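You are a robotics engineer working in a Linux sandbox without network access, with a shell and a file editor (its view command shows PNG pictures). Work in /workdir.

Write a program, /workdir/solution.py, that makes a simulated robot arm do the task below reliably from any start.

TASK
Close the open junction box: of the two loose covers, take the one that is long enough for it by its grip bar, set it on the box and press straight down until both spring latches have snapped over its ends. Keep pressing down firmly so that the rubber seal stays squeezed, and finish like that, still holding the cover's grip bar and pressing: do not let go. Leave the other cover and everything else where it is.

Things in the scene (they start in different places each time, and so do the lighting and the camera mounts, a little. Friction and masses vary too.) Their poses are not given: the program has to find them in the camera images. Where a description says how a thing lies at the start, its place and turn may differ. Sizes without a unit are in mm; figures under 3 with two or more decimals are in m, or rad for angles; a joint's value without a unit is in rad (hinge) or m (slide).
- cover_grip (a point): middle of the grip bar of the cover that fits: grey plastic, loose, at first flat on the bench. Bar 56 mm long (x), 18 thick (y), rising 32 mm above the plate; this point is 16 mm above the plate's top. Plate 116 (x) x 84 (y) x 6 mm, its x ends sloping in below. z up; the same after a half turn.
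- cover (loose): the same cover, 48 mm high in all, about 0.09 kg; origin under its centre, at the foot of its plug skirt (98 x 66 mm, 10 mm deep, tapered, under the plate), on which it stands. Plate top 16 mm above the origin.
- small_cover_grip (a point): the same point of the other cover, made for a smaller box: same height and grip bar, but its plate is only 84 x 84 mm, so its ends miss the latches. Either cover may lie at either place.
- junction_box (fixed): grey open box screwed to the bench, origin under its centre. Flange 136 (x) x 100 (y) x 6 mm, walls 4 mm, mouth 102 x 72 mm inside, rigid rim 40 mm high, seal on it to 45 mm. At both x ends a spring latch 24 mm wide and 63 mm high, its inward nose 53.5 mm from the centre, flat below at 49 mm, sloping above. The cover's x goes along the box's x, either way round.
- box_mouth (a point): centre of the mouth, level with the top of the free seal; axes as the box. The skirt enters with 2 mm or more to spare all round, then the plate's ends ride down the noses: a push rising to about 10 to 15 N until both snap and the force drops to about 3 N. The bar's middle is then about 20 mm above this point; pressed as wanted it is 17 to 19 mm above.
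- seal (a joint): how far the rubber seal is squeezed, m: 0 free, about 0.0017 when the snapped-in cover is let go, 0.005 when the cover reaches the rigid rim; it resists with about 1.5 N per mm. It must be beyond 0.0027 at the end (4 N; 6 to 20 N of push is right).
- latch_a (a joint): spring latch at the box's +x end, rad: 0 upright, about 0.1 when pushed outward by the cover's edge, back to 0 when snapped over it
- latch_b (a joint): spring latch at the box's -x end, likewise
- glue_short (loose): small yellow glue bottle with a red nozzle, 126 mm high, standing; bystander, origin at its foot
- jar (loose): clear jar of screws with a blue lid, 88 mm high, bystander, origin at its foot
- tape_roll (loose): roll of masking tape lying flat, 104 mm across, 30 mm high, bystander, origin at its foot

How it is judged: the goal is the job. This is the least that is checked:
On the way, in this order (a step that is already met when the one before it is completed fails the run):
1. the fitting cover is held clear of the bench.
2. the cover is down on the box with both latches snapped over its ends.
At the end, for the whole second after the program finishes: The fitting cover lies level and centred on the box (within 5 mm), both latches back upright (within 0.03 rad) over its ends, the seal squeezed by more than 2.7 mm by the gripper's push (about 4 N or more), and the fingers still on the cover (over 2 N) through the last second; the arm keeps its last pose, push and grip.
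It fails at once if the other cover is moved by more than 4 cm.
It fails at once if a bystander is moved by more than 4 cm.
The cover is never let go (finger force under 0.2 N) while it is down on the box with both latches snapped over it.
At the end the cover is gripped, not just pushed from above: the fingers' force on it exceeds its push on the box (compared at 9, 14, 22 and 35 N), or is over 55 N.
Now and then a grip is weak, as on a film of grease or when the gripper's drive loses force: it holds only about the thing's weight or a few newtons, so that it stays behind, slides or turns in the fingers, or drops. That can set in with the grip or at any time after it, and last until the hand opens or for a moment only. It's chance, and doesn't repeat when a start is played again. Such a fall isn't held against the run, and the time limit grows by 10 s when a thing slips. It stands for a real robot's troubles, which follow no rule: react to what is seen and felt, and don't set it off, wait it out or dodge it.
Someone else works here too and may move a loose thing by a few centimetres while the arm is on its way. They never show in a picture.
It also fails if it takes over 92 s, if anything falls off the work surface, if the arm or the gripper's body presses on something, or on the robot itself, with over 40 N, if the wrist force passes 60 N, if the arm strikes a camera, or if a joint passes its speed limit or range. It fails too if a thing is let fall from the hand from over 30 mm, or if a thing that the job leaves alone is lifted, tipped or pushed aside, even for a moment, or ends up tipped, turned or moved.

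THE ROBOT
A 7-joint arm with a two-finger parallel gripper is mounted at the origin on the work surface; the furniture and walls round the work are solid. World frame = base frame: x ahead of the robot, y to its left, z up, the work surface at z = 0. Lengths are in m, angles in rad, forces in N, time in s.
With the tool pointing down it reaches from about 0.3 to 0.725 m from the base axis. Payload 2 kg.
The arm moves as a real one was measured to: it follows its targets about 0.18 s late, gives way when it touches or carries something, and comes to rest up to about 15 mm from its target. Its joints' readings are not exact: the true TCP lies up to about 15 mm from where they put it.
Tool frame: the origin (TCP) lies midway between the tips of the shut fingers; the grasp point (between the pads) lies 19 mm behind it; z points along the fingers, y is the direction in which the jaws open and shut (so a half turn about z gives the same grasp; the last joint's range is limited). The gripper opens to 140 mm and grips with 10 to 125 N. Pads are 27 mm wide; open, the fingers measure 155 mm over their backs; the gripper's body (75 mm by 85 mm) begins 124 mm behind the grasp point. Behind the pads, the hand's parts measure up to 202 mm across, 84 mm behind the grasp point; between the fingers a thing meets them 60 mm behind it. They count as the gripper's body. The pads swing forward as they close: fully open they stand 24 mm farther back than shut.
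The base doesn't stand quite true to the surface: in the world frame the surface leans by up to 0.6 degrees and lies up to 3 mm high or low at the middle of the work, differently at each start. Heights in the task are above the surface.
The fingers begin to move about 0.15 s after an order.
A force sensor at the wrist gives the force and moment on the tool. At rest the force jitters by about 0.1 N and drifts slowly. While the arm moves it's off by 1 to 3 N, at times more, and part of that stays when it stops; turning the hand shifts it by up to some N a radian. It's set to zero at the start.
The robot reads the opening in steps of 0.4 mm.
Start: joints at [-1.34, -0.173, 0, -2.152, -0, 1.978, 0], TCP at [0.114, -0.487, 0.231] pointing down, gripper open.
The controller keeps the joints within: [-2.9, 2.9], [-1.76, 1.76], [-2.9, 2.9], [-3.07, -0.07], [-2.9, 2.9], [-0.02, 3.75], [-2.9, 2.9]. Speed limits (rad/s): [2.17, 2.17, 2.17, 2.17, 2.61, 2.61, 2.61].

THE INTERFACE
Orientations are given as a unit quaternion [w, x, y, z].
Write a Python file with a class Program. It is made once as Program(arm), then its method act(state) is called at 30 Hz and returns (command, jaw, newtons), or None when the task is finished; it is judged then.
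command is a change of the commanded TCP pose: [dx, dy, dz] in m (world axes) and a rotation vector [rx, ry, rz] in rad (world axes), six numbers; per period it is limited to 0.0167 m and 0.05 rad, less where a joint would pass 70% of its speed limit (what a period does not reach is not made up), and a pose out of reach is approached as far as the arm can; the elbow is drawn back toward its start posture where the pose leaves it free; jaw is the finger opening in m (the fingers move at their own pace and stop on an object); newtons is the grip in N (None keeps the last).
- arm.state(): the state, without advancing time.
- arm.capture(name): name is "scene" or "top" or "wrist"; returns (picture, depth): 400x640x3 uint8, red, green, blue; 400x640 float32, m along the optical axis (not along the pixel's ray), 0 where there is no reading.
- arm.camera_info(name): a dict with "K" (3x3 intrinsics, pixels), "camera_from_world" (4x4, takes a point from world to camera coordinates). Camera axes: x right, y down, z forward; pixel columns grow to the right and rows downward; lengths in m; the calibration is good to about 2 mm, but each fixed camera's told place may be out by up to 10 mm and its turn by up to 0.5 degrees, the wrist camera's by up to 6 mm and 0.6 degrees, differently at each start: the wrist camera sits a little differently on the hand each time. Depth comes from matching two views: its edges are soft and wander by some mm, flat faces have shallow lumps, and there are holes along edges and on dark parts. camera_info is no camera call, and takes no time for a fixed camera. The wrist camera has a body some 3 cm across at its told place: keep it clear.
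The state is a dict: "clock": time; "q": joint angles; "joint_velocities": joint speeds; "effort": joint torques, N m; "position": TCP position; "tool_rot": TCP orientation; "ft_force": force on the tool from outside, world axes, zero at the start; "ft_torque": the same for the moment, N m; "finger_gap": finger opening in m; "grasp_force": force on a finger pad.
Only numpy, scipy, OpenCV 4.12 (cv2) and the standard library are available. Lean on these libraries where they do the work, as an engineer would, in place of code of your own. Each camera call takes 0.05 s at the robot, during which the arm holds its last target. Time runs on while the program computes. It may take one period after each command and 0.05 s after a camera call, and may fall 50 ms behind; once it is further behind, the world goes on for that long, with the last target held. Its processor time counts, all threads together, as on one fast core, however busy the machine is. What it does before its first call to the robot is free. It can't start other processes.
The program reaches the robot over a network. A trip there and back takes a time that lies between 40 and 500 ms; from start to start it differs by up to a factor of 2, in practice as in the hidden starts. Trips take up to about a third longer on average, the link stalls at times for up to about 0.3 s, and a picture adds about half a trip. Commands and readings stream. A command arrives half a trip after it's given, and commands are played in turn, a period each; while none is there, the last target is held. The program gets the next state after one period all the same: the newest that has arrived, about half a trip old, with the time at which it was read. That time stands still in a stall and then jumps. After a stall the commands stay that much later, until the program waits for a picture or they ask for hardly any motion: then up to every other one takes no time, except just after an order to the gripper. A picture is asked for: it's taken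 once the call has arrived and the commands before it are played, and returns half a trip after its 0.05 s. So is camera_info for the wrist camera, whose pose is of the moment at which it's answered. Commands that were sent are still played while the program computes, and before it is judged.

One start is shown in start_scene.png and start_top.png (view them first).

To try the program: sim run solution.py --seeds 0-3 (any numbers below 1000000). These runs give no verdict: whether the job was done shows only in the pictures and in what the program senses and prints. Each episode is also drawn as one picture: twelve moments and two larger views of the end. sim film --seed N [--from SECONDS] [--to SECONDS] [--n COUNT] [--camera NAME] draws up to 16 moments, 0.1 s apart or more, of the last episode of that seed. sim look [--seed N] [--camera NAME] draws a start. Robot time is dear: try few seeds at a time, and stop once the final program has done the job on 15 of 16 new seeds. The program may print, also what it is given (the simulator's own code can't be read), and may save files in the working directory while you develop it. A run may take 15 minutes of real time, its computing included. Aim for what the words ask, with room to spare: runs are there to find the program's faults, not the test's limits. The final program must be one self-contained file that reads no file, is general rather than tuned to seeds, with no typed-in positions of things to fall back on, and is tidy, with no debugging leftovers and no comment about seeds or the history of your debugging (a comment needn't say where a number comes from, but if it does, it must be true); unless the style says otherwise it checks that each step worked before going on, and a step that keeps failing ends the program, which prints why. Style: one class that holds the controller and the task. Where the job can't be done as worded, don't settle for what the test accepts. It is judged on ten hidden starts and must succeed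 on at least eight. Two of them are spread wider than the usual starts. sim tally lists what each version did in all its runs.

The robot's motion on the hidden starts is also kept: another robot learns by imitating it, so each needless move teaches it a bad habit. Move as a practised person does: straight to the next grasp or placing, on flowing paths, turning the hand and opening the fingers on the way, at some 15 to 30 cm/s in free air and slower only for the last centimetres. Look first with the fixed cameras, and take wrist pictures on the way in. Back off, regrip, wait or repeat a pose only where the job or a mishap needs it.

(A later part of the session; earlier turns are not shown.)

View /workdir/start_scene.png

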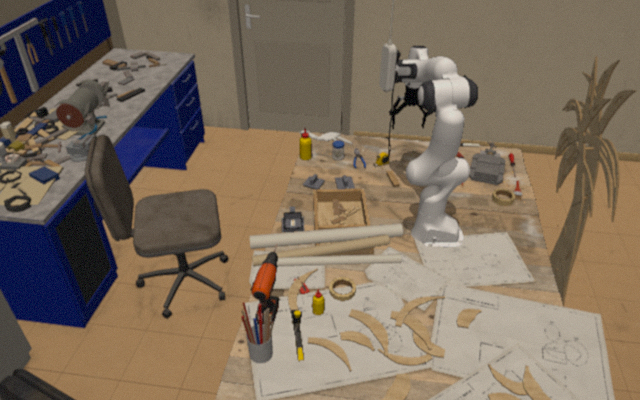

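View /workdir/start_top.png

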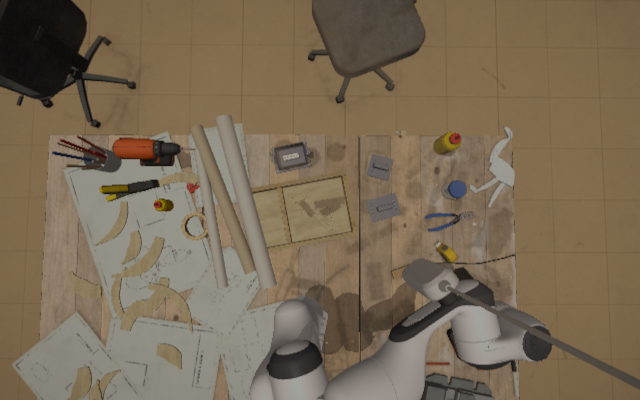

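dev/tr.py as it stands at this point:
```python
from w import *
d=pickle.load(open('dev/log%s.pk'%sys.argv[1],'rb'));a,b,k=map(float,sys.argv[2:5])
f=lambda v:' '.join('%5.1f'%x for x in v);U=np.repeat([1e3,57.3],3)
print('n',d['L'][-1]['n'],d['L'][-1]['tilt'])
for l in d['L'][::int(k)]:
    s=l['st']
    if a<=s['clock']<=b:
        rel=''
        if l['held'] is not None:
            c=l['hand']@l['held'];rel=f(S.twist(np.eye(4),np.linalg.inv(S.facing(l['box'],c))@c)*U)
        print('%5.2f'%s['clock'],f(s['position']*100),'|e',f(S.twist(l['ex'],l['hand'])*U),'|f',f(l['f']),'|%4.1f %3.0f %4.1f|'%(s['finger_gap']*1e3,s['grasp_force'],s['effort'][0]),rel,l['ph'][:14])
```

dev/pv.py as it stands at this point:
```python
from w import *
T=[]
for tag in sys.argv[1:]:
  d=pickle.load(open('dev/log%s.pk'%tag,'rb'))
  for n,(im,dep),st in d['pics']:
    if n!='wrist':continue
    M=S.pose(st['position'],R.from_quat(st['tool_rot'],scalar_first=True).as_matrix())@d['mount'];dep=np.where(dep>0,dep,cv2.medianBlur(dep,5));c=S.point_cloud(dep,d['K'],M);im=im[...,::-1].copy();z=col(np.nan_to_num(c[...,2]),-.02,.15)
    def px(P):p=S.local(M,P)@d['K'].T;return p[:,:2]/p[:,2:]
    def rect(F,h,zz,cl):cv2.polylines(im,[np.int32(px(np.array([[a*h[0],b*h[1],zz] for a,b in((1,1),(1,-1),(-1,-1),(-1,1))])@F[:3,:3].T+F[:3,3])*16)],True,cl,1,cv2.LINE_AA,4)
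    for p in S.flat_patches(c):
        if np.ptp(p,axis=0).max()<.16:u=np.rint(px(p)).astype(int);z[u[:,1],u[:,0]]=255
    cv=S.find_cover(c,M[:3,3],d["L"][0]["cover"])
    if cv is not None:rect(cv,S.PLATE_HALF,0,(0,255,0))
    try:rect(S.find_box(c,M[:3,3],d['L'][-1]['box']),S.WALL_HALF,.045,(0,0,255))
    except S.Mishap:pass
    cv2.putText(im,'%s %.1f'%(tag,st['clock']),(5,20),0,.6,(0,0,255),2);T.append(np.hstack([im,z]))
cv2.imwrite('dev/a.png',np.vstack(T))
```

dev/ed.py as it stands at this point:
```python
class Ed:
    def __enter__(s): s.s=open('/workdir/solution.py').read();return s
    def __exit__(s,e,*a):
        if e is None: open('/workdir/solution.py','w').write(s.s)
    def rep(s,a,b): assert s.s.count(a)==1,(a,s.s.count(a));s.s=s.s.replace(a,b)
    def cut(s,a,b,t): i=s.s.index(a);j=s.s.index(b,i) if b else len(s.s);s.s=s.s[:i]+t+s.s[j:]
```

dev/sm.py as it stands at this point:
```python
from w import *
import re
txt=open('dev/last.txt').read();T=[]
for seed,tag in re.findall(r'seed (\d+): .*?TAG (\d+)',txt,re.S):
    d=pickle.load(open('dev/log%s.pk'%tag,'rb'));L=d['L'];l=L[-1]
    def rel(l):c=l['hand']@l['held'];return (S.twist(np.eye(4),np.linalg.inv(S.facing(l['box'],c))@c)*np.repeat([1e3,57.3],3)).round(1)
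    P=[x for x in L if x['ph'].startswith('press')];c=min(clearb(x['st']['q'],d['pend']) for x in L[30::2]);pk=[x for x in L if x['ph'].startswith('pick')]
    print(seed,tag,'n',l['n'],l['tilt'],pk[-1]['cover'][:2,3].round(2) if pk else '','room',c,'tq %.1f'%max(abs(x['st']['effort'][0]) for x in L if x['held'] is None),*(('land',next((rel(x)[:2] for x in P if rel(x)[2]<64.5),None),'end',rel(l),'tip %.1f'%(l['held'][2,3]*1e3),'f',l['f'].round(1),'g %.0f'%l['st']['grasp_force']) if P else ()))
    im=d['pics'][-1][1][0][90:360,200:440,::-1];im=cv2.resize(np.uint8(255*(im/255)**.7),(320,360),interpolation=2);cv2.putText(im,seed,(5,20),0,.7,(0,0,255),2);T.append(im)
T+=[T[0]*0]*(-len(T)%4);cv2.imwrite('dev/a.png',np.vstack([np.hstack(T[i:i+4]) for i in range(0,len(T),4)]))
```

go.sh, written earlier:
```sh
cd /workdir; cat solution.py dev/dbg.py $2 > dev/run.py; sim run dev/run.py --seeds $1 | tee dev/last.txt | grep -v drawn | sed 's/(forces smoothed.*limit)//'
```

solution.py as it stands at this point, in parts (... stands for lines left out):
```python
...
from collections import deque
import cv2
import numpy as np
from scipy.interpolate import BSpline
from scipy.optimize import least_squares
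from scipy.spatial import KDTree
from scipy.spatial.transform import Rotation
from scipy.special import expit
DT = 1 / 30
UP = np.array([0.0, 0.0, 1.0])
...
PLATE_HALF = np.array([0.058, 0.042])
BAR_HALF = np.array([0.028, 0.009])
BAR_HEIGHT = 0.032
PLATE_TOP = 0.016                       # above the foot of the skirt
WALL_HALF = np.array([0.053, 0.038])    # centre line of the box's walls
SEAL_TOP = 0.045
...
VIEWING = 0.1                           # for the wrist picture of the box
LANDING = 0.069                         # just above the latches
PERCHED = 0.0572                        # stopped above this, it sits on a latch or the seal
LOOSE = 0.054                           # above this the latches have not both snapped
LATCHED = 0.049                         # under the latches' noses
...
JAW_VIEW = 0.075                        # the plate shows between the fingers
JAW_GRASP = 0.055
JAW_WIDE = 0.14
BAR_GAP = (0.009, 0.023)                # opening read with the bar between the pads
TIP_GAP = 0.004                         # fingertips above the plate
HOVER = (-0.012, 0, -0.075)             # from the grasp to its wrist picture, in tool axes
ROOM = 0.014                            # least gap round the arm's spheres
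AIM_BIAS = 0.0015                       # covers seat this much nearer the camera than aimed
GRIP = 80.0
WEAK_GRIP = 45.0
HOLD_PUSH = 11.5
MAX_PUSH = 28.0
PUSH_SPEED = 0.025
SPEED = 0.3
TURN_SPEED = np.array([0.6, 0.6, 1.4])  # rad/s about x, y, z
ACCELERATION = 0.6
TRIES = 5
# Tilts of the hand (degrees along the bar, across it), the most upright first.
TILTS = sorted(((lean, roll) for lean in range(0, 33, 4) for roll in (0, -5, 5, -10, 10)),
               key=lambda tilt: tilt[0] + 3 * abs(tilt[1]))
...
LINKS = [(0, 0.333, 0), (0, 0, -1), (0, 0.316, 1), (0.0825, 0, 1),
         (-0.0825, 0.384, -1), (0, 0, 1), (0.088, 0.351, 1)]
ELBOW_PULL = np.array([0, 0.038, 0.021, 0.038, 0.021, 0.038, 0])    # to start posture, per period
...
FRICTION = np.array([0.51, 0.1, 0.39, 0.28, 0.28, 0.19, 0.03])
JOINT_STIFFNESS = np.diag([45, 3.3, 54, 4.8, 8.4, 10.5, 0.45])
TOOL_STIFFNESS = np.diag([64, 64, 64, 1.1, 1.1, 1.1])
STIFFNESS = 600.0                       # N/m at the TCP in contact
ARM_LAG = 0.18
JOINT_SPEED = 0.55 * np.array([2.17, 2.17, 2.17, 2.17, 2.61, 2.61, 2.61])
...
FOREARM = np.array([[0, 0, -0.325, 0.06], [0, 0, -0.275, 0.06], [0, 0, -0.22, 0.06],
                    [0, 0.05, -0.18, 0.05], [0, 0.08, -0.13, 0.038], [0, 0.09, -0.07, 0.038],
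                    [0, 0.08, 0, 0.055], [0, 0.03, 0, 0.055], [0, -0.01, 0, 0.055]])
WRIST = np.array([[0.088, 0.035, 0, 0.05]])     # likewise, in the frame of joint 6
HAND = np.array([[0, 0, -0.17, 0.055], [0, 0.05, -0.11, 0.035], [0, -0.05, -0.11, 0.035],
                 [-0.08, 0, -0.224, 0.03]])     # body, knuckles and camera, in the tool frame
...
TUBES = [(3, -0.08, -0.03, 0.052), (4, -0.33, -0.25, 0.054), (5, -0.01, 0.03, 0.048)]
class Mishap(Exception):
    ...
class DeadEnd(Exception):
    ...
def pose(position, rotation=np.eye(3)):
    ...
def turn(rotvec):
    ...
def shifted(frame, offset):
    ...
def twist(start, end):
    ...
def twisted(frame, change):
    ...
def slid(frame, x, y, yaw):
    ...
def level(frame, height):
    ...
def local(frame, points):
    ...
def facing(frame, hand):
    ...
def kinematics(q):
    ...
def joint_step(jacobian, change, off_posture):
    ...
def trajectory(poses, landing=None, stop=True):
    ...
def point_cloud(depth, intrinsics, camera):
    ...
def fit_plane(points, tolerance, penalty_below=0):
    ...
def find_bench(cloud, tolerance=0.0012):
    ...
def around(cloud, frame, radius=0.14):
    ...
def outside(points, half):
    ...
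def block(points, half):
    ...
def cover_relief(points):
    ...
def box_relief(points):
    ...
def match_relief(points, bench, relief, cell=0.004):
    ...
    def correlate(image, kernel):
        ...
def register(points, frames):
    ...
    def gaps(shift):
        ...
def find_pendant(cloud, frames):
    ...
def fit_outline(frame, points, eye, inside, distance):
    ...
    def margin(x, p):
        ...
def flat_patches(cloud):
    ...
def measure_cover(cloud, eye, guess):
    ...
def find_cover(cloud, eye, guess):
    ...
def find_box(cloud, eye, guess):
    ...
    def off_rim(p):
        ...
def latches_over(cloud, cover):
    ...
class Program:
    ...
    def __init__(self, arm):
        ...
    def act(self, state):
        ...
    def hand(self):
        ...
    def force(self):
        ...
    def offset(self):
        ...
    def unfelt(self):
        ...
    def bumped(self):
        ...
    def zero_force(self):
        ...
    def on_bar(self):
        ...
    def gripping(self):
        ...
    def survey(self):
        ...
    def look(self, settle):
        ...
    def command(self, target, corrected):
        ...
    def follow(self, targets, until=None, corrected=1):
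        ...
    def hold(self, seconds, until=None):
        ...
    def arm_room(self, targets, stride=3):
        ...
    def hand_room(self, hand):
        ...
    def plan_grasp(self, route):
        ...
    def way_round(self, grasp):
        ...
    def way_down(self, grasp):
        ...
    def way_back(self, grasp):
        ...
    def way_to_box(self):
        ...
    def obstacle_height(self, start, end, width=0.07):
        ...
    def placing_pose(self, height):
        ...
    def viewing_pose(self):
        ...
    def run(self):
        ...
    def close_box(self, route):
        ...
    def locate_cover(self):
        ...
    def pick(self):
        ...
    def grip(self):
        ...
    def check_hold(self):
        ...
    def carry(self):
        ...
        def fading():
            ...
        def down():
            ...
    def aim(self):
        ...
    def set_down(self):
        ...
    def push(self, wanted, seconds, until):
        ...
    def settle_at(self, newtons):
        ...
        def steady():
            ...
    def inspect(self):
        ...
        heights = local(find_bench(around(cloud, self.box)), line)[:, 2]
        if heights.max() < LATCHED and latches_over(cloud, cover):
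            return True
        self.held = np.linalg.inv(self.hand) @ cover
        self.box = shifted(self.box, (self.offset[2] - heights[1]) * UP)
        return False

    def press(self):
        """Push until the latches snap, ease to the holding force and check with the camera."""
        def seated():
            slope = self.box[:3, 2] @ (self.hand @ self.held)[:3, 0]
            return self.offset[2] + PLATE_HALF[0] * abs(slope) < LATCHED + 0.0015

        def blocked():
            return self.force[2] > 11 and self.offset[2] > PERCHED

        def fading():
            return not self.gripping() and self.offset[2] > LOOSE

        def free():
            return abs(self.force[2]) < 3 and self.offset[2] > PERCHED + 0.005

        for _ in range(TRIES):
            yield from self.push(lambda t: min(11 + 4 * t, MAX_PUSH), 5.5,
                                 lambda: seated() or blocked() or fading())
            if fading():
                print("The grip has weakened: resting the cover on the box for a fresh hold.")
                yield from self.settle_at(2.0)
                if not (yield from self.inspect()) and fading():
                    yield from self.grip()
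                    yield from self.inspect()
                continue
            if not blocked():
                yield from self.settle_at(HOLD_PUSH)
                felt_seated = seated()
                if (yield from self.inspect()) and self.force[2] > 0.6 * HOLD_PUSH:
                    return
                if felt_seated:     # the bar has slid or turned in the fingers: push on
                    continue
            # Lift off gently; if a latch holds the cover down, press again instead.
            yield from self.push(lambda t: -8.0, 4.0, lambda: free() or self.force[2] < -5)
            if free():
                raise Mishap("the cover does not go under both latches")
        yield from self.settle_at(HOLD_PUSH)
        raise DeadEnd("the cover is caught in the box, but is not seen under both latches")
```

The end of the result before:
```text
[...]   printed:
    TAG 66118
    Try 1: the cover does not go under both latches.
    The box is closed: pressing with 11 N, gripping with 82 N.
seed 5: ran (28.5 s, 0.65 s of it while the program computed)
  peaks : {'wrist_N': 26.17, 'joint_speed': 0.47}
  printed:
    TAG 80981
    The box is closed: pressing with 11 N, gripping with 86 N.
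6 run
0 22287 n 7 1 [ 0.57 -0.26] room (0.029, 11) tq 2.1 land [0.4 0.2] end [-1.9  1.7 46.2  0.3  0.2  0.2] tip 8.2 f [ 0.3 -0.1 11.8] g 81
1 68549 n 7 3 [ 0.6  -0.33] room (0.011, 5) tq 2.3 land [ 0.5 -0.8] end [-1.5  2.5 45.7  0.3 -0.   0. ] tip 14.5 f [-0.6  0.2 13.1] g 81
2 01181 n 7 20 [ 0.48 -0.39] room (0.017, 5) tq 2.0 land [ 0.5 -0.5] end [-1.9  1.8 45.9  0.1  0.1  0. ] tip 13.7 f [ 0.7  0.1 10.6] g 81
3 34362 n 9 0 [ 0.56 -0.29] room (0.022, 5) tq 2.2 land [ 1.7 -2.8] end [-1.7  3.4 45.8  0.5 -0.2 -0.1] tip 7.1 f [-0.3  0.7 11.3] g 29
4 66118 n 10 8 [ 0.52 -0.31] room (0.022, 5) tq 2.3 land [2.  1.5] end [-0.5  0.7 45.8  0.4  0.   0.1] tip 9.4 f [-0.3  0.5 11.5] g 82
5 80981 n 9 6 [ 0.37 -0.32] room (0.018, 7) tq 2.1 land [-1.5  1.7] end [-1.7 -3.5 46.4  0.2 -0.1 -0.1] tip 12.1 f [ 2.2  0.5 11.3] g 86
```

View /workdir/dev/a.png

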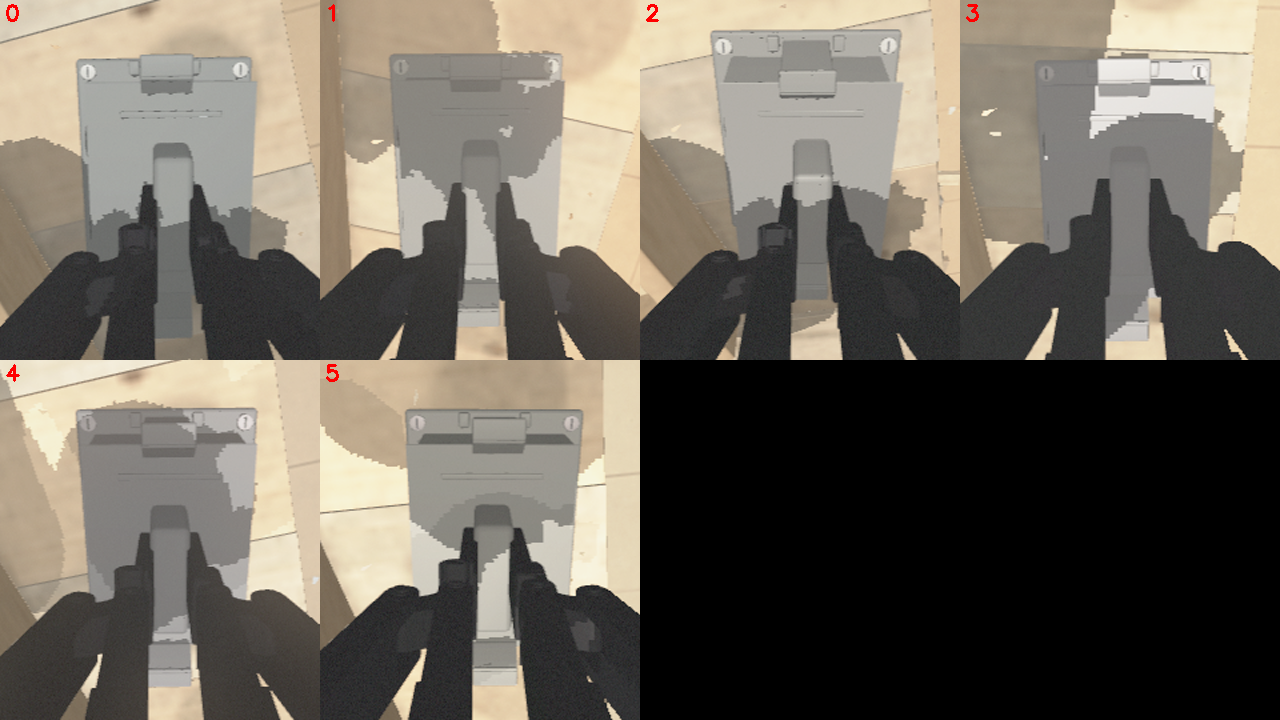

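```bash
cd /workdir; python3 dev/tr.py 80981 10.5 99 8|cut -c1-6,24-;python3 dev/tr.py 66118 12 16 8|cut -c1-6,24-; python3 dev/pv.py 80981;python3 -c "
import cv2,numpy as np
a=cv2.imread('dev/a.png');n=len(a)//400;z=lambda i:cv2.resize(a[i*400+70:i*400+360,190:470],None,fx=2,fy=2,interpolation=2)
cv2.imwrite('dev/a.png',np.hstack([z(1),z(2),z(n-1)]))"
```

View /workdir/dev/a.png

```text
n 9 6
10.65  |e  -0.5  -4.0  -3.3   0.0  -0.1  -0.1 |f  -0.0   0.1  -0.1 |17.3  23  1.0|  39.6  -8.0  95.8  -0.6   1.3  -4.2 set_down/follo
10.91  |e  -2.9  -4.5   1.0   0.3   0.1  -0.4 |f  -0.4  -0.9   0.6 |14.1  84  1.3|  27.6  -7.4  95.7  -0.6   1.1  -3.0 set_down/follo
11.18  |e  -5.0   6.0   0.8   0.4   0.5   0.4 |f   0.3   0.8   0.3 |14.1  84 -1.0|   3.3  -7.7  87.8  -0.7   0.7  -0.6 set_down/follo
11.44  |e  -4.5   4.3  -1.3   0.4   0.5   0.3 |f  -0.1   0.5   0.1 |14.1  84  0.1|  -1.5  -5.5  77.8  -0.5   0.4   0.0 set_down/follo
11.72  |e  -2.4   0.4  -1.3   0.3   0.2  -0.0 |f  -0.1   0.1   0.7 |14.1  84  0.4|   0.3  -2.6  70.9  -0.3   0.3  -0.1 press/push
11.98  |e   0.3  -1.0   1.7   0.2  -0.1  -0.1 |f  -0.3   0.7   1.2 |14.1  84  0.0|   1.0   0.4  67.6   0.1   0.2  -0.1 press/push
12.25  |e   1.9   1.2   4.4   0.0  -0.2   0.2 |f   0.1   1.1   1.9 |14.1  84 -0.4|  -1.5   1.7  63.8   0.2   0.1   0.2 press/push
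12.52  |e   2.4   1.2   9.5  -0.2  -0.3   0.3 |f  -0.7   1.4   4.5 |14.1  85 -0.5|  -1.5   2.2  62.3   0.3  -0.2   0.3 press/push
12.78  |e   2.5   1.1  15.1  -0.3  -0.4   0.3 |f  -1.6   1.9   8.3 |14.1  85 -0.8|  -1.4   2.4  61.3   0.4  -0.3   0.2 press/push
13.05  |e   2.5   1.0  19.6  -0.2  -0.5  -0.0 |f  -1.8   2.4  10.7 |14.1  85 -1.0|  -1.4   2.3  60.2   0.5  -0.2  -0.0 press/push
13.31  |e   2.3   1.0  23.0  -0.2  -0.5  -0.2 |f  -1.8   2.2  11.7 |14.1  86 -1.2|  -1.4   2.2  59.5   0.5  -0.2  -0.2 press/push
13.58  |e   1.3  -1.4  14.5  -0.2  -0.3  -0.4 |f  -0.4   1.7   9.2 |14.1  85 -0.7|   1.0   1.2  53.0   0.3  -0.1  -0.4 press/push
13.85  |e   1.3  -1.6   8.9  -0.2  -0.3  -0.3 |f   0.1   1.7   6.1 |14.1  85 -0.6|   1.0   1.2  53.1   0.3  -0.2  -0.3 press/push
14.12  |e   1.4  -2.1   2.7  -0.2  -0.3  -0.2 |f   1.3   1.5   2.4 |14.1  84 -0.5|   1.0   1.1  53.4   0.3  -0.1  -0.2 press/push
14.38  |e   1.3  -2.5  -3.5  -0.1  -0.2  -0.2 |f   3.2   1.7  -4.3 |14.1  84 -0.5|   0.8   1.1  53.9   0.2  -0.1  -0.2 press/push
14.64  |e   1.3  -2.6  -7.5  -0.2   0.1  -0.2 |f   3.1   1.2  -6.4 |14.1  84 -0.2|   0.8   1.2  54.1  -0.1  -0.2  -0.2 press/push
14.92  |e   1.2  -2.7  -5.6  -0.3   0.2  -0.2 |f   2.6   0.8  -4.9 |14.1  84  0.1|   0.8   1.1  54.0  -0.1  -0.3  -0.2 press/push
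15.18  |e   1.2  -2.7  -0.1  -0.3   0.2  -0.2 |f   1.3   0.4  -0.8 |14.1  84  0.3|   0.9   1.1  53.6  -0.2  -0.3  -0.2 press/push
15.45  |e   1.2  -2.8   6.1  -0.3   0.2  -0.2 |f   0.1   0.1   2.3 |14.1  84  0.5|   0.9   1.1  53.4  -0.2  -0.3  -0.2 press/push
15.72  |e   1.2  -2.8  12.4  -0.2   0.2  -0.2 |f  -1.2  -0.0   6.5 |14.1  85  0.7|   1.0   1.1  53.1  -0.1  -0.3  -0.1 press/push
15.98  |e   1.3  -2.6  18.3  -0.3   0.1  -0.1 |f  -2.7   0.2  12.0 |14.1  86  0.5|   0.7   1.0  52.5  -0.1  -0.3  -0.1 press/push
16.24  |e   1.7  -2.5  22.3  -0.3   0.0  -0.1 |f  -3.1   0.3  15.1 |14.1  86  0.3|   0.6   1.0  52.2   0.0  -0.3  -0.0 press/push
16.52  |e   2.6  -2.5  24.4  -0.3  -0.1  -0.1 |f  -2.8   0.4  16.2 |14.1  86  0.3|   0.6   1.0  52.1   0.1  -0.3  -0.1 press/push
16.78  |e   3.5  -2.6  26.1  -0.2  -0.2  -0.1 |f  -2.5   0.5  16.9 |14.1  86  0.3|   0.5   1.0  52.2   0.2  -0.2  -0.1 press/push
17.04  |e   4.3  -2.7  28.1  -0.1  -0.2  -0.0 |f  -2.6   0.6  18.1 |14.1  86  0.3|   0.5   0.9  52.2   0.3  -0.1  -0.0 press/push
17.32  |e   5.1  -2.8  30.0  -0.1  -0.3  -0.0 |f  -2.5   0.6  19.2 |14.1  86  0.3|   0.5   0.9  52.1   0.3  -0.1  -0.0 press/push
17.58  |e   5.8  -2.9  31.9  -0.2  -0.3  -0.0 |f  -2.5   0.6  20.0 |14.1  86  0.3|   0.4   0.8  52.0   0.3  -0.1  -0.0 press/push
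17.85  |e   6.6  -3.1  33.9  -0.2  -0.3  -0.0 |f  -2.4   0.6  20.9 |14.1  87  0.2|   0.4   0.8  51.9   0.3  -0.1  -0.0 press/push
18.12  |e   7.3  -3.2  36.0  -0.2  -0.3   0.0 |f  -2.3   0.7  22.1 |14.1  87  0.2|   0.3   0.8  51.8   0.3  -0.1  -0.0 press/push
18.38  |e   8.1  -3.3  38.0  -0.1  -0.3   0.0 |f  -2.5   0.8  23.2 |14.1  87  0.2|   0.3   0.7  51.8   0.3  -0.1   0.0 press/push
18.65  |e   8.8  -3.5  40.1  -0.1  -0.3   0.0 |f  -2.5   0.6  24.2 |14.1  87  0.2|   0.3   0.7  51.7   0.3  -0.1   0.0 press/push
18.92  |e   9.6  -3.6  42.0  -0.1  -0.4   0.0 |f  -2.3   0.7  24.8 |14.1  87  0.2|   0.1   0.7  51.5   0.4  -0.1   0.0 press/push
19.18  |e  10.4  -3.7  43.8  -0.1  -0.4   0.0 |f  -2.7   0.7  26.2 |14.1  87  0.2|   0.0   0.7  51.3   0.4  -0.1   0.0 press/push
19.45  |e  11.2  -3.9  45.1  -0.1  -0.4   0.0 |f  -2.5   0.6  27.0 |14.1  87  0.2|   0.0   0.6  51.2   0.4  -0.1   0.0 press/push
19.72  |e  12.0  -4.2  45.9  -0.1  -0.4   0.0 |f  -2.3   0.7  27.2 |14.1  87  0.2|   0.0   0.6  51.2   0.4  -0.1   0.0 press/push
19.98  |e  12.7  -4.4  46.4  -0.1  -0.4   0.0 |f  -2.1   0.5  27.4 |14.1  87  0.3|   0.0   0.6  51.2   0.4  -0.0   0.0 press/push
20.25  |e  13.4  -4.4  46.1  -0.0  -0.4   0.0 |f  -1.8   0.5  26.8 |14.1  87  0.3|  -0.1   0.6  51.0   0.4  -0.0   0.0 press/push
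20.51  |e  14.1  -4.7  42.0   0.0  -0.4   0.0 |f  -1.2   0.0  23.2 |14.1  87  0.4|  -0.0   0.7  51.4   0.4   0.1   0.0 press/push
20.78  |e  14.6  -4.9  36.1   0.1  -0.4   0.0 |f  -0.0  -0.6  19.2 |14.1  86  0.7|   0.1   0.6  51.8   0.4   0.2   0.0 press/push
21.05  |e  14.7  -5.0  30.6   0.2  -0.4   0.1 |f   1.0  -0.9  16.3 |14.1  86  0.7|   0.2   0.5  52.1   0.4   0.2   0.1 press/push
21.32  |e  14.5  -4.8  27.1   0.2  -0.4   0.2 |f   2.1  -1.0  14.7 |14.1  86  0.8|   0.3   0.3  52.2   0.4   0.2   0.1 press/push
21.58  |e  14.0  -4.6  24.9   0.2  -0.4   0.2 |f   2.5  -0.9  13.9 |14.1  86  0.8|   0.4   0.2  52.3   0.3   0.2   0.2 press/push
22.31  |e  12.0  -4.2  22.5   0.2  -0.1   0.2 |f   3.2  -0.8   9.4 |14.1  85  0.8|  -0.5  -0.2  47.8  -0.2   2.0  -0.2 press/push
22.57  |e  11.9  -4.1  21.8   0.4  -0.1   0.2 |f   3.1  -0.9   9.1 |14.1  85  1.2|  -0.5  -0.2  47.9  -0.3   2.0  -0.2 press/push
22.84  |e  10.5  -3.6  16.9   0.6   0.2   0.3 |f   3.0  -2.0   6.7 |14.1  85  1.7|  -0.6  -0.8  48.0  -0.5   1.5   0.1 press/push
23.11  |e   8.4  -2.8  11.6   0.5   0.6   0.5 |f   2.9  -2.1   3.4 |14.1  85  1.5|  -0.8  -2.0  49.1  -0.7   0.9   0.4 press/push
23.37  |e   6.3  -1.4   5.5   0.4   0.8   0.3 |f   2.3  -1.6   1.4 |14.1  84  1.3|  -1.3  -3.3  49.6  -0.9   0.5   0.3 press/push
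23.62  |e   5.8  -1.0  -0.4   0.3   0.8   0.2 |f   2.5  -1.5   0.2 |14.1  84  1.3|  -1.4  -3.4  49.8  -0.9   0.3   0.2 press/push
23.91  |e   5.8  -0.8  -5.1   0.2   0.8   0.1 |f   2.5  -1.9  -1.9 |14.1  84  1.4|  -1.5  -3.4  50.1  -0.8   0.2   0.1 press/push
24.18  |e   5.8  -0.8  -9.4   0.2   0.8   0.1 |f   2.7  -2.1  -4.6 |14.1  84  1.5|  -1.5  -3.3  50.2  -0.8   0.1   0.1 press/push
24.44  |e   5.9  -0.7 -12.2   0.2   0.8   0.1 |f   2.9  -2.2  -6.5 |14.1  84  1.6|  -1.5  -3.3  50.3  -0.8   0.1   0.1 press/push
24.69  |e   5.6  -0.7 -10.2   0.1   0.7   0.0 |f   4.4  -2.1  -6.1 |14.1  84  1.6|  -1.5  -3.5  50.2  -0.7  -0.0   0.1 press/push
24.98  |e   5.3  -0.4  -4.6   0.0  -0.0  -0.1 |f   4.2  -2.1  -1.0 |14.1  84  1.5|  -1.8  -3.6  50.1   0.0   0.0  -0.1 press/push
25.24  |e   5.1  -0.2   1.6   0.1  -0.7  -0.1 |f   4.7  -1.9   2.3 |14.1  85  1.3|  -2.0  -3.8  49.8   0.7   0.1  -0.1 press/push
25.50  |e   4.9  -0.1   7.5   0.1  -1.0  -0.1 |f   4.8  -1.5   5.2 |14.1  85  1.3|  -2.0  -3.9  49.4   0.9   0.2  -0.1 press/push
25.77  |e   4.0   0.1  12.0   0.1  -1.0  -0.1 |f   4.9  -1.4   6.3 |14.1  85  1.1|  -2.0  -3.9  49.3   1.0   0.2  -0.1 press/push
26.04  |e   2.4   0.6  15.0   0.1  -1.0  -0.1 |f   5.0  -1.1   6.4 |14.1  85  0.8|  -2.0  -4.0  49.2   1.0   0.2  -0.1 press/push
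26.31  |e   1.0   1.0  17.4   0.1  -0.9  -0.1 |f   5.2  -0.7   7.8 |14.1  85  0.7|  -1.9  -3.9  48.6   0.9   0.2  -0.1 press/push
26.57  |e  -0.2   1.2  18.2   0.1  -0.7  -0.1 |f   3.4   0.2  10.4 |14.1  86  0.5|  -1.9  -3.5  46.8   0.7   0.1  -0.1 press/push
n 10 8
12.23  |e  -4.1   2.9  -1.7   0.4   0.6  -0.1 |f   0.0   0.5   0.1 |14.8  81  0.8|  -1.1  -5.2  74.0  -0.7   0.3  -0.0 press/push
12.51  |e  -1.8  -1.4  -1.1   0.3   0.3  -0.3 |f  -0.0  -0.1   0.2 |14.8  81  1.0|   1.8  -1.6  68.1  -0.4   0.2  -0.2 press/push
12.78  |e   1.1  -2.4   1.7   0.2  -0.0  -0.2 |f  -0.2   0.1   0.5 |14.8  81  1.1|   2.0   1.5  64.4  -0.0   0.2  -0.2 press/push
13.03  |e   2.0  -1.4   3.9   0.1  -0.1  -0.0 |f  -0.5  -0.6   2.1 |14.8  81  1.3|   0.7   2.2  60.1   0.0   0.1  -0.0 press/push
13.31  |e   2.0  -1.7   9.4  -0.1  -0.2   0.1 |f  -0.9  -0.7   5.2 |14.8  81  1.4|   1.0   2.2  59.0   0.2  -0.1   0.1 press/push
13.56  |e   2.1  -2.3  14.5  -0.3  -0.3   0.1 |f  -1.4  -0.9   7.7 |14.8  81  1.4|   1.6   2.5  57.5   0.4  -0.2   0.1 press/push
13.84  |e   2.2  -2.6  19.1  -0.4  -0.4   0.2 |f  -2.0  -0.7  10.5 |14.8  82  1.2|   1.8   2.6  56.4   0.5  -0.3   0.2 press/push
14.09  |e   2.6  -2.5  23.3  -0.5  -0.5   0.3 |f  -2.0  -0.4  12.4 |14.8  82  1.1|   1.8   2.7  55.9   0.6  -0.4   0.3 press/push
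14.38  |e   3.1  -2.3  26.9  -0.5  -0.5   0.1 |f  -2.7  -0.2  14.3 |14.8  82  0.9|   1.8   2.6  55.6   0.6  -0.4   0.1 press/push
14.64  |e   3.7  -2.2  30.2  -0.4  -0.5  -0.1 |f  -3.1  -0.2  16.3 |14.8  82  0.8|   1.8   2.5  55.4   0.6  -0.3  -0.1 press/push
14.89  |e   4.4  -2.1  33.1  -0.3  -0.5  -0.1 |f  -3.3  -0.3  18.0 |14.8  83  0.7|   1.8   2.4  55.3   0.6  -0.2  -0.1 press/push
15.17  |e   5.4  -2.1  35.6  -0.3  -0.5  -0.0 |f  -3.5  -0.3  19.3 |14.8  83  0.7|   1.8   2.4  55.2   0.5  -0.2  -0.0 press/push
15.44  |e   6.3  -2.0  37.9  -0.2  -0.5  -0.0 |f  -3.6  -0.3  20.9 |14.8  83  0.7|   1.8   2.3  55.2   0.5  -0.1  -0.0 press/push
15.71  |e   7.4  -1.9  40.0  -0.2  -0.4  -0.0 |f  -3.8  -0.2  22.3 |14.8  83  0.6|   1.8   2.3  55.1   0.5  -0.1  -0.0 press/push
15.97  |e   8.4  -1.8  41.8  -0.2  -0.4  -0.0 |f  -4.0  -0.2  23.6 |14.8  83  0.6|   1.8   2.2  55.1   0.5  -0.1  -0.0 press/push
```

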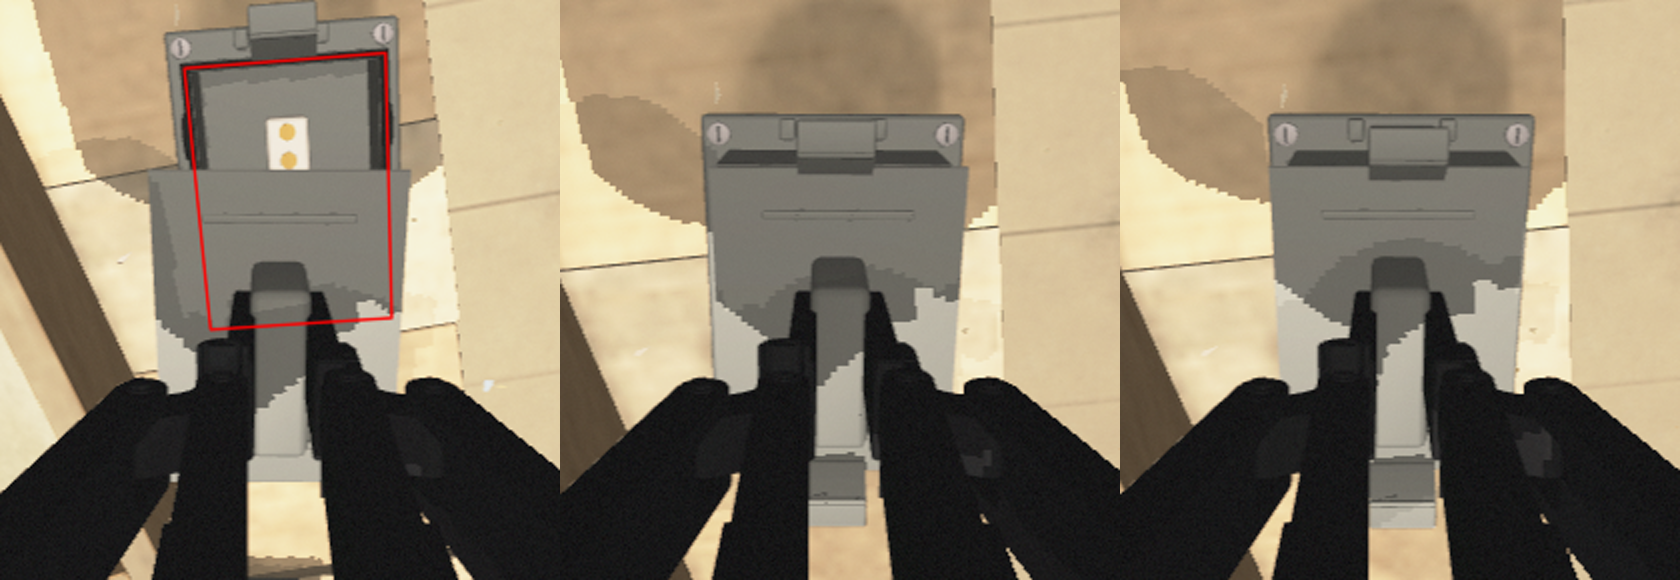

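```bash
cd /workdir/dev; python3 - <<'E'
from ed import *
with Ed() as e:
    e.rep("MAX_PUSH = 28.0","MAX_PUSH = 21.0                         # the latches should have snapped well before this")
    e.cut("    def press(self)","",'''    def press(self):
        """Push until the latches snap, ease to the holding force and check with the camera."""
        def seated():
            slope = self.box[:3, 2] @ (self.hand @ self.held)[:3, 0]
            return self.offset[2] + PLATE_HALF[0] * abs(slope) < LATCHED + 0.0015

        def stalled():
            return self.force[2] > (HOLD_PUSH if self.offset[2] > PERCHED else MAX_PUSH)

        def fading():
            return not self.gripping() and self.offset[2] > LOOSE

        def free():
            return abs(self.force[2]) < 3 and self.offset[2] > PERCHED + 0.005

        for _ in range(TRIES):
            yield from self.push(lambda t: HOLD_PUSH + 4 * t, 6.0,
                                 lambda: seated() or stalled() or fading())
            if fading():
                print("The grip has weakened: resting the cover on the box for a fresh hold.")
                yield from self.settle_at(2.0)
                if not (yield from self.inspect()) and fading():
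                    yield from self.grip()
                    yield from self.inspect()
                continue
            yield from self.settle_at(HOLD_PUSH)
            held = self.held
            if (yield from self.inspect()) and self.force[2] > 0.6 * HOLD_PUSH:
                return
            slip = twist(held, self.held)
            if seated() or abs(slip[2]) + PLATE_HALF[0] * abs(slip[4]) > 0.002:
                print("Not seen latched yet: pushing on from where the cover now sits.")
                continue
            # Lift off gently; if a latch holds the cover down, press again instead.
            yield from self.push(lambda t: -8.0, 4.0, lambda: free() or self.force[2] < -5)
            if free():
                raise Mishap("the cover does not go under both latches")
            print("Caught by a latch: pressing again.")
        yield from self.settle_at(HOLD_PUSH)
        raise DeadEnd("the cover is caught in the box, but is not seen under both latches")
''')
E
cd ..; sh dev/go.sh 100-115 | grep -v -E "printed|TAG"; python3 dev/sm.py
```

View /workdir/dev/a.png

```text
seed 100: ran (17.07 s, 1.01 s of it while the program computed)
  peaks : {'wrist_N': 15.38, 'joint_speed': 0.46}
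    The box is closed: pressing with 10 N, gripping with 81 N.
seed 101: ran (16.11 s, 0.93 s of it while the program computed)
  peaks : {'wrist_N': 15.05, 'joint_speed': 0.49}
    The box is closed: pressing with 10 N, gripping with 81 N.
seed 102: ran (18.04 s, 1.53 s of it while the program computed)
  peaks : {'wrist_N': 18.43, 'joint_speed': 0.55}; upsets: ['cover was moved 26 mm at 5.3 s']
    The box is closed: pressing with 11 N, gripping with 78 N.
seed 103: ran (16.37 s, 0.68 s of it while the program computed)
  peaks : {'wrist_N': 18.75, 'joint_speed': 0.51}; upsets: ['cover was moved 18 mm at 3.9 s']
    The box is closed: pressing with 11 N, gripping with 82 N.
seed 104: ran (18.78 s, 0.89 s of it while the program computed)
  peaks : {'wrist_N': 16.34, 'joint_speed': 0.57}
    The grip has weakened: setting the cover back for a fresh hold.
    The box is closed: pressing with 10 N, gripping with 81 N.
seed 105: ran (17.24 s, 0.91 s of it while the program computed)
  peaks : {'wrist_N': 18.07, 'joint_speed': 0.49}; upsets: ['cover was moved 29 mm at 4.8 s']
    The box is closed: pressing with 12 N, gripping with 82 N.
seed 106: ran (16.1 s, 0.9 s of it while the program computed)
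  peaks : {'wrist_N': 16.09, 'joint_speed': 0.56}
    The box is closed: pressing with 11 N, gripping with 81 N.
seed 107: ran (15.47 s, 0.57 s of it while the program computed)
  peaks : {'wrist_N': 17.98, 'joint_speed': 0.51}
    The box is closed: pressing with 15 N, gripping with 82 N.
seed 108: ran (17.86 s, 1.32 s of it while the program computed)
  peaks : {'wrist_N': 15.27, 'joint_speed': 0.5}; upsets: ['cover was moved 27 mm at 4.8 s']
    The box is closed: pressing with 9 N, gripping with 80 N.
seed 109: ran (16.77 s, 0.96 s of it while the program computed)
  peaks : {'wrist_N': 15.57, 'joint_speed': 0.54}
    The box is closed: pressing with 12 N, gripping with 81 N.
seed 110: ran (16.49 s, 0.7 s of it while the program computed)
  peaks : {'wrist_N': 19.68, 'joint_speed': 0.58}
    The box is closed: pressing with 13 N, gripping with 81 N.
seed 111: ran (15.66 s, 0.71 s of it while the program computed)
  peaks : {'wrist_N': 19.91, 'joint_speed': 0.46}
    The box is closed: pressing with 10 N, gripping with 82 N.
seed 112: ran (20.82 s, 0.62 s of it while the program computed)
  peaks : {'wrist_N': 17.91, 'joint_speed': 0.46}
    The grip has weakened: resting the cover on the box for a fresh hold.
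    The box is closed: pressing with 13 N, gripping with 81 N.
seed 113: ran (16.71 s, 0.57 s of it while the program computed)
  peaks : {'wrist_N': 19.52, 'joint_speed': 0.5}
    The box is closed: pressing with 12 N, gripping with 82 N.
seed 114: ran (16.74 s, 1.1 s of it while the program computed)
  peaks : {'wrist_N': 19.5, 'joint_speed': 0.58}
    The box is closed: pressing with 11 N, gripping with 81 N.
seed 115: ran (16.19 s, 0.73 s of it while the program computed)
  peaks : {'wrist_N': 21.75, 'joint_speed': 0.57}
    The box is closed: pressing with 11 N, gripping with 82 N.
16 run
100 42439 n 8 20 [ 0.4  -0.34] room (0.017, 7) tq 2.1 land [-0.8  1.3] end [-0.4  1.7 46.9  0.3  0.1 -0.1] tip 5.8 f [1.  0.5 9.6] g 81
101 82183 n 8 16 [ 0.53 -0.35] room (0.018, 5) tq 2.1 land [2.4 0.5] end [-1.6  2.3 46.3  0.4 -0.1 -0.3] tip 7.5 f [ 0.5  0.6 10.1] g 81
102 04060 n 9 29 [ 0.49 -0.4 ] room (0.016, 5) tq 2.0 land [ 1.2 -3. ] end [-2.2 -0.1 46.2  0.5 -0.1 -0.2] tip 13.9 f [-0.6  1.2 10.6] g 78
103 38443 n 7 4 [ 0.53 -0.32] room (0.016, 5) tq 2.1 land [ 0.4 -2.1] end [-2.1  2.8 46.1  0.4  0.  -0.1] tip 8.7 f [ 0.5  0.1 10.5] g 82
104 01125 n 8 20 [ 0.45 -0.32] room (0.017, 7) tq 2.1 land [-1.1  1.3] end [-0.4  1.7 46.5  0.3  0.1 -0.2] tip 8.8 f [ 1.2  0.5 10.1] g 81
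105 25361 n 8 12 [ 0.57 -0.36] room (0.016, 5) tq 2.1 land [4.4 1.2] end [-0.8  1.8 46.2  0.3  0.1  0. ] tip 7.6 f [ 1.   0.9 11.7] g 82
106 11485 n 7 25 [ 0.51 -0.41] room (0.017, 6) tq 2.0 land [1.6 2.1] end [-1.3  2.5 46.4  0.6 -0.2  0. ] tip 10.7 f [ 0.1  1.2 11. ] g 81
107 94704 n 9 0 [ 0.55 -0.27] room (0.024, 5) tq 2.1 land [ 0.9 -2. ] end [-0.7  3.7 46.2  0.5 -0.1 -0.1] tip 7.8 f [-0.5  0.3 14.8] g 82
108 11567 n 10 29 [ 0.5  -0.43] room (0.014, 5) tq 2.1 land [ 2.2 -0. ] end [-2.1  0.3 46.4  0.5  0.  -0. ] tip 9.1 f [-0.6  1.3  9.4] g 80
109 66635 n 7 27 [ 0.45 -0.31] room (0.028, 11) tq 2.3 land [1.1 0.8] end [-1.1  0.8 46.1  0.3 -0.   0.1] tip 9.2 f [-0.7  0.4 11.7] g 81
110 56187 n 8 16 [ 0.44 -0.32] room (0.018, 7) tq 2.2 land [2.  1.5] end [-1.6  2.  46.7  0.4  0.  -0.1] tip 8.3 f [ 0.3  1.  12.8] g 81
111 70060 n 6 12 [ 0.39 -0.33] room (0.02, 7) tq 2.1 land [2.9 0.4] end [-1.   2.5 46.4  0.3  0.  -0.2] tip 6.1 f [ 2.1  0.7 10.4] g 82
112 30368 n 8 4 [ 0.32 -0.35] room (0.02, 7) tq 2.0 land [ 0.  -0.8] end [-0.6  1.2 46.1  0.2  0.2 -0. ] tip 7.9 f [-1.3 -0.1 13.3] g 81
113 73324 n 10 0 [ 0.55 -0.29] room (0.023, 5) tq 2.1 land [ 2.3 -2.5] end [-2.6  2.  45.8  0.4 -0.   0.1] tip 7.9 f [-0.8  0.2 12.1] g 82
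114 69984 n 8 24 [ 0.47 -0.35] room (0.021, 5) tq 2.8 land [1.1 1.7] end [-0.6  2.4 46.4  0.6 -0.2 -0.4] tip 9.0 f [ 0.9  0.2 10.5] g 81
115 05018 n 9 16 [ 0.44 -0.31] room (0.022, 7) tq 2.7 land [-0.1  0.1] end [-1.4  1.8 45.7  0.3 -0.1 -0.3] tip 11.0 f [-0.6  0.5 11.4] g 82
```

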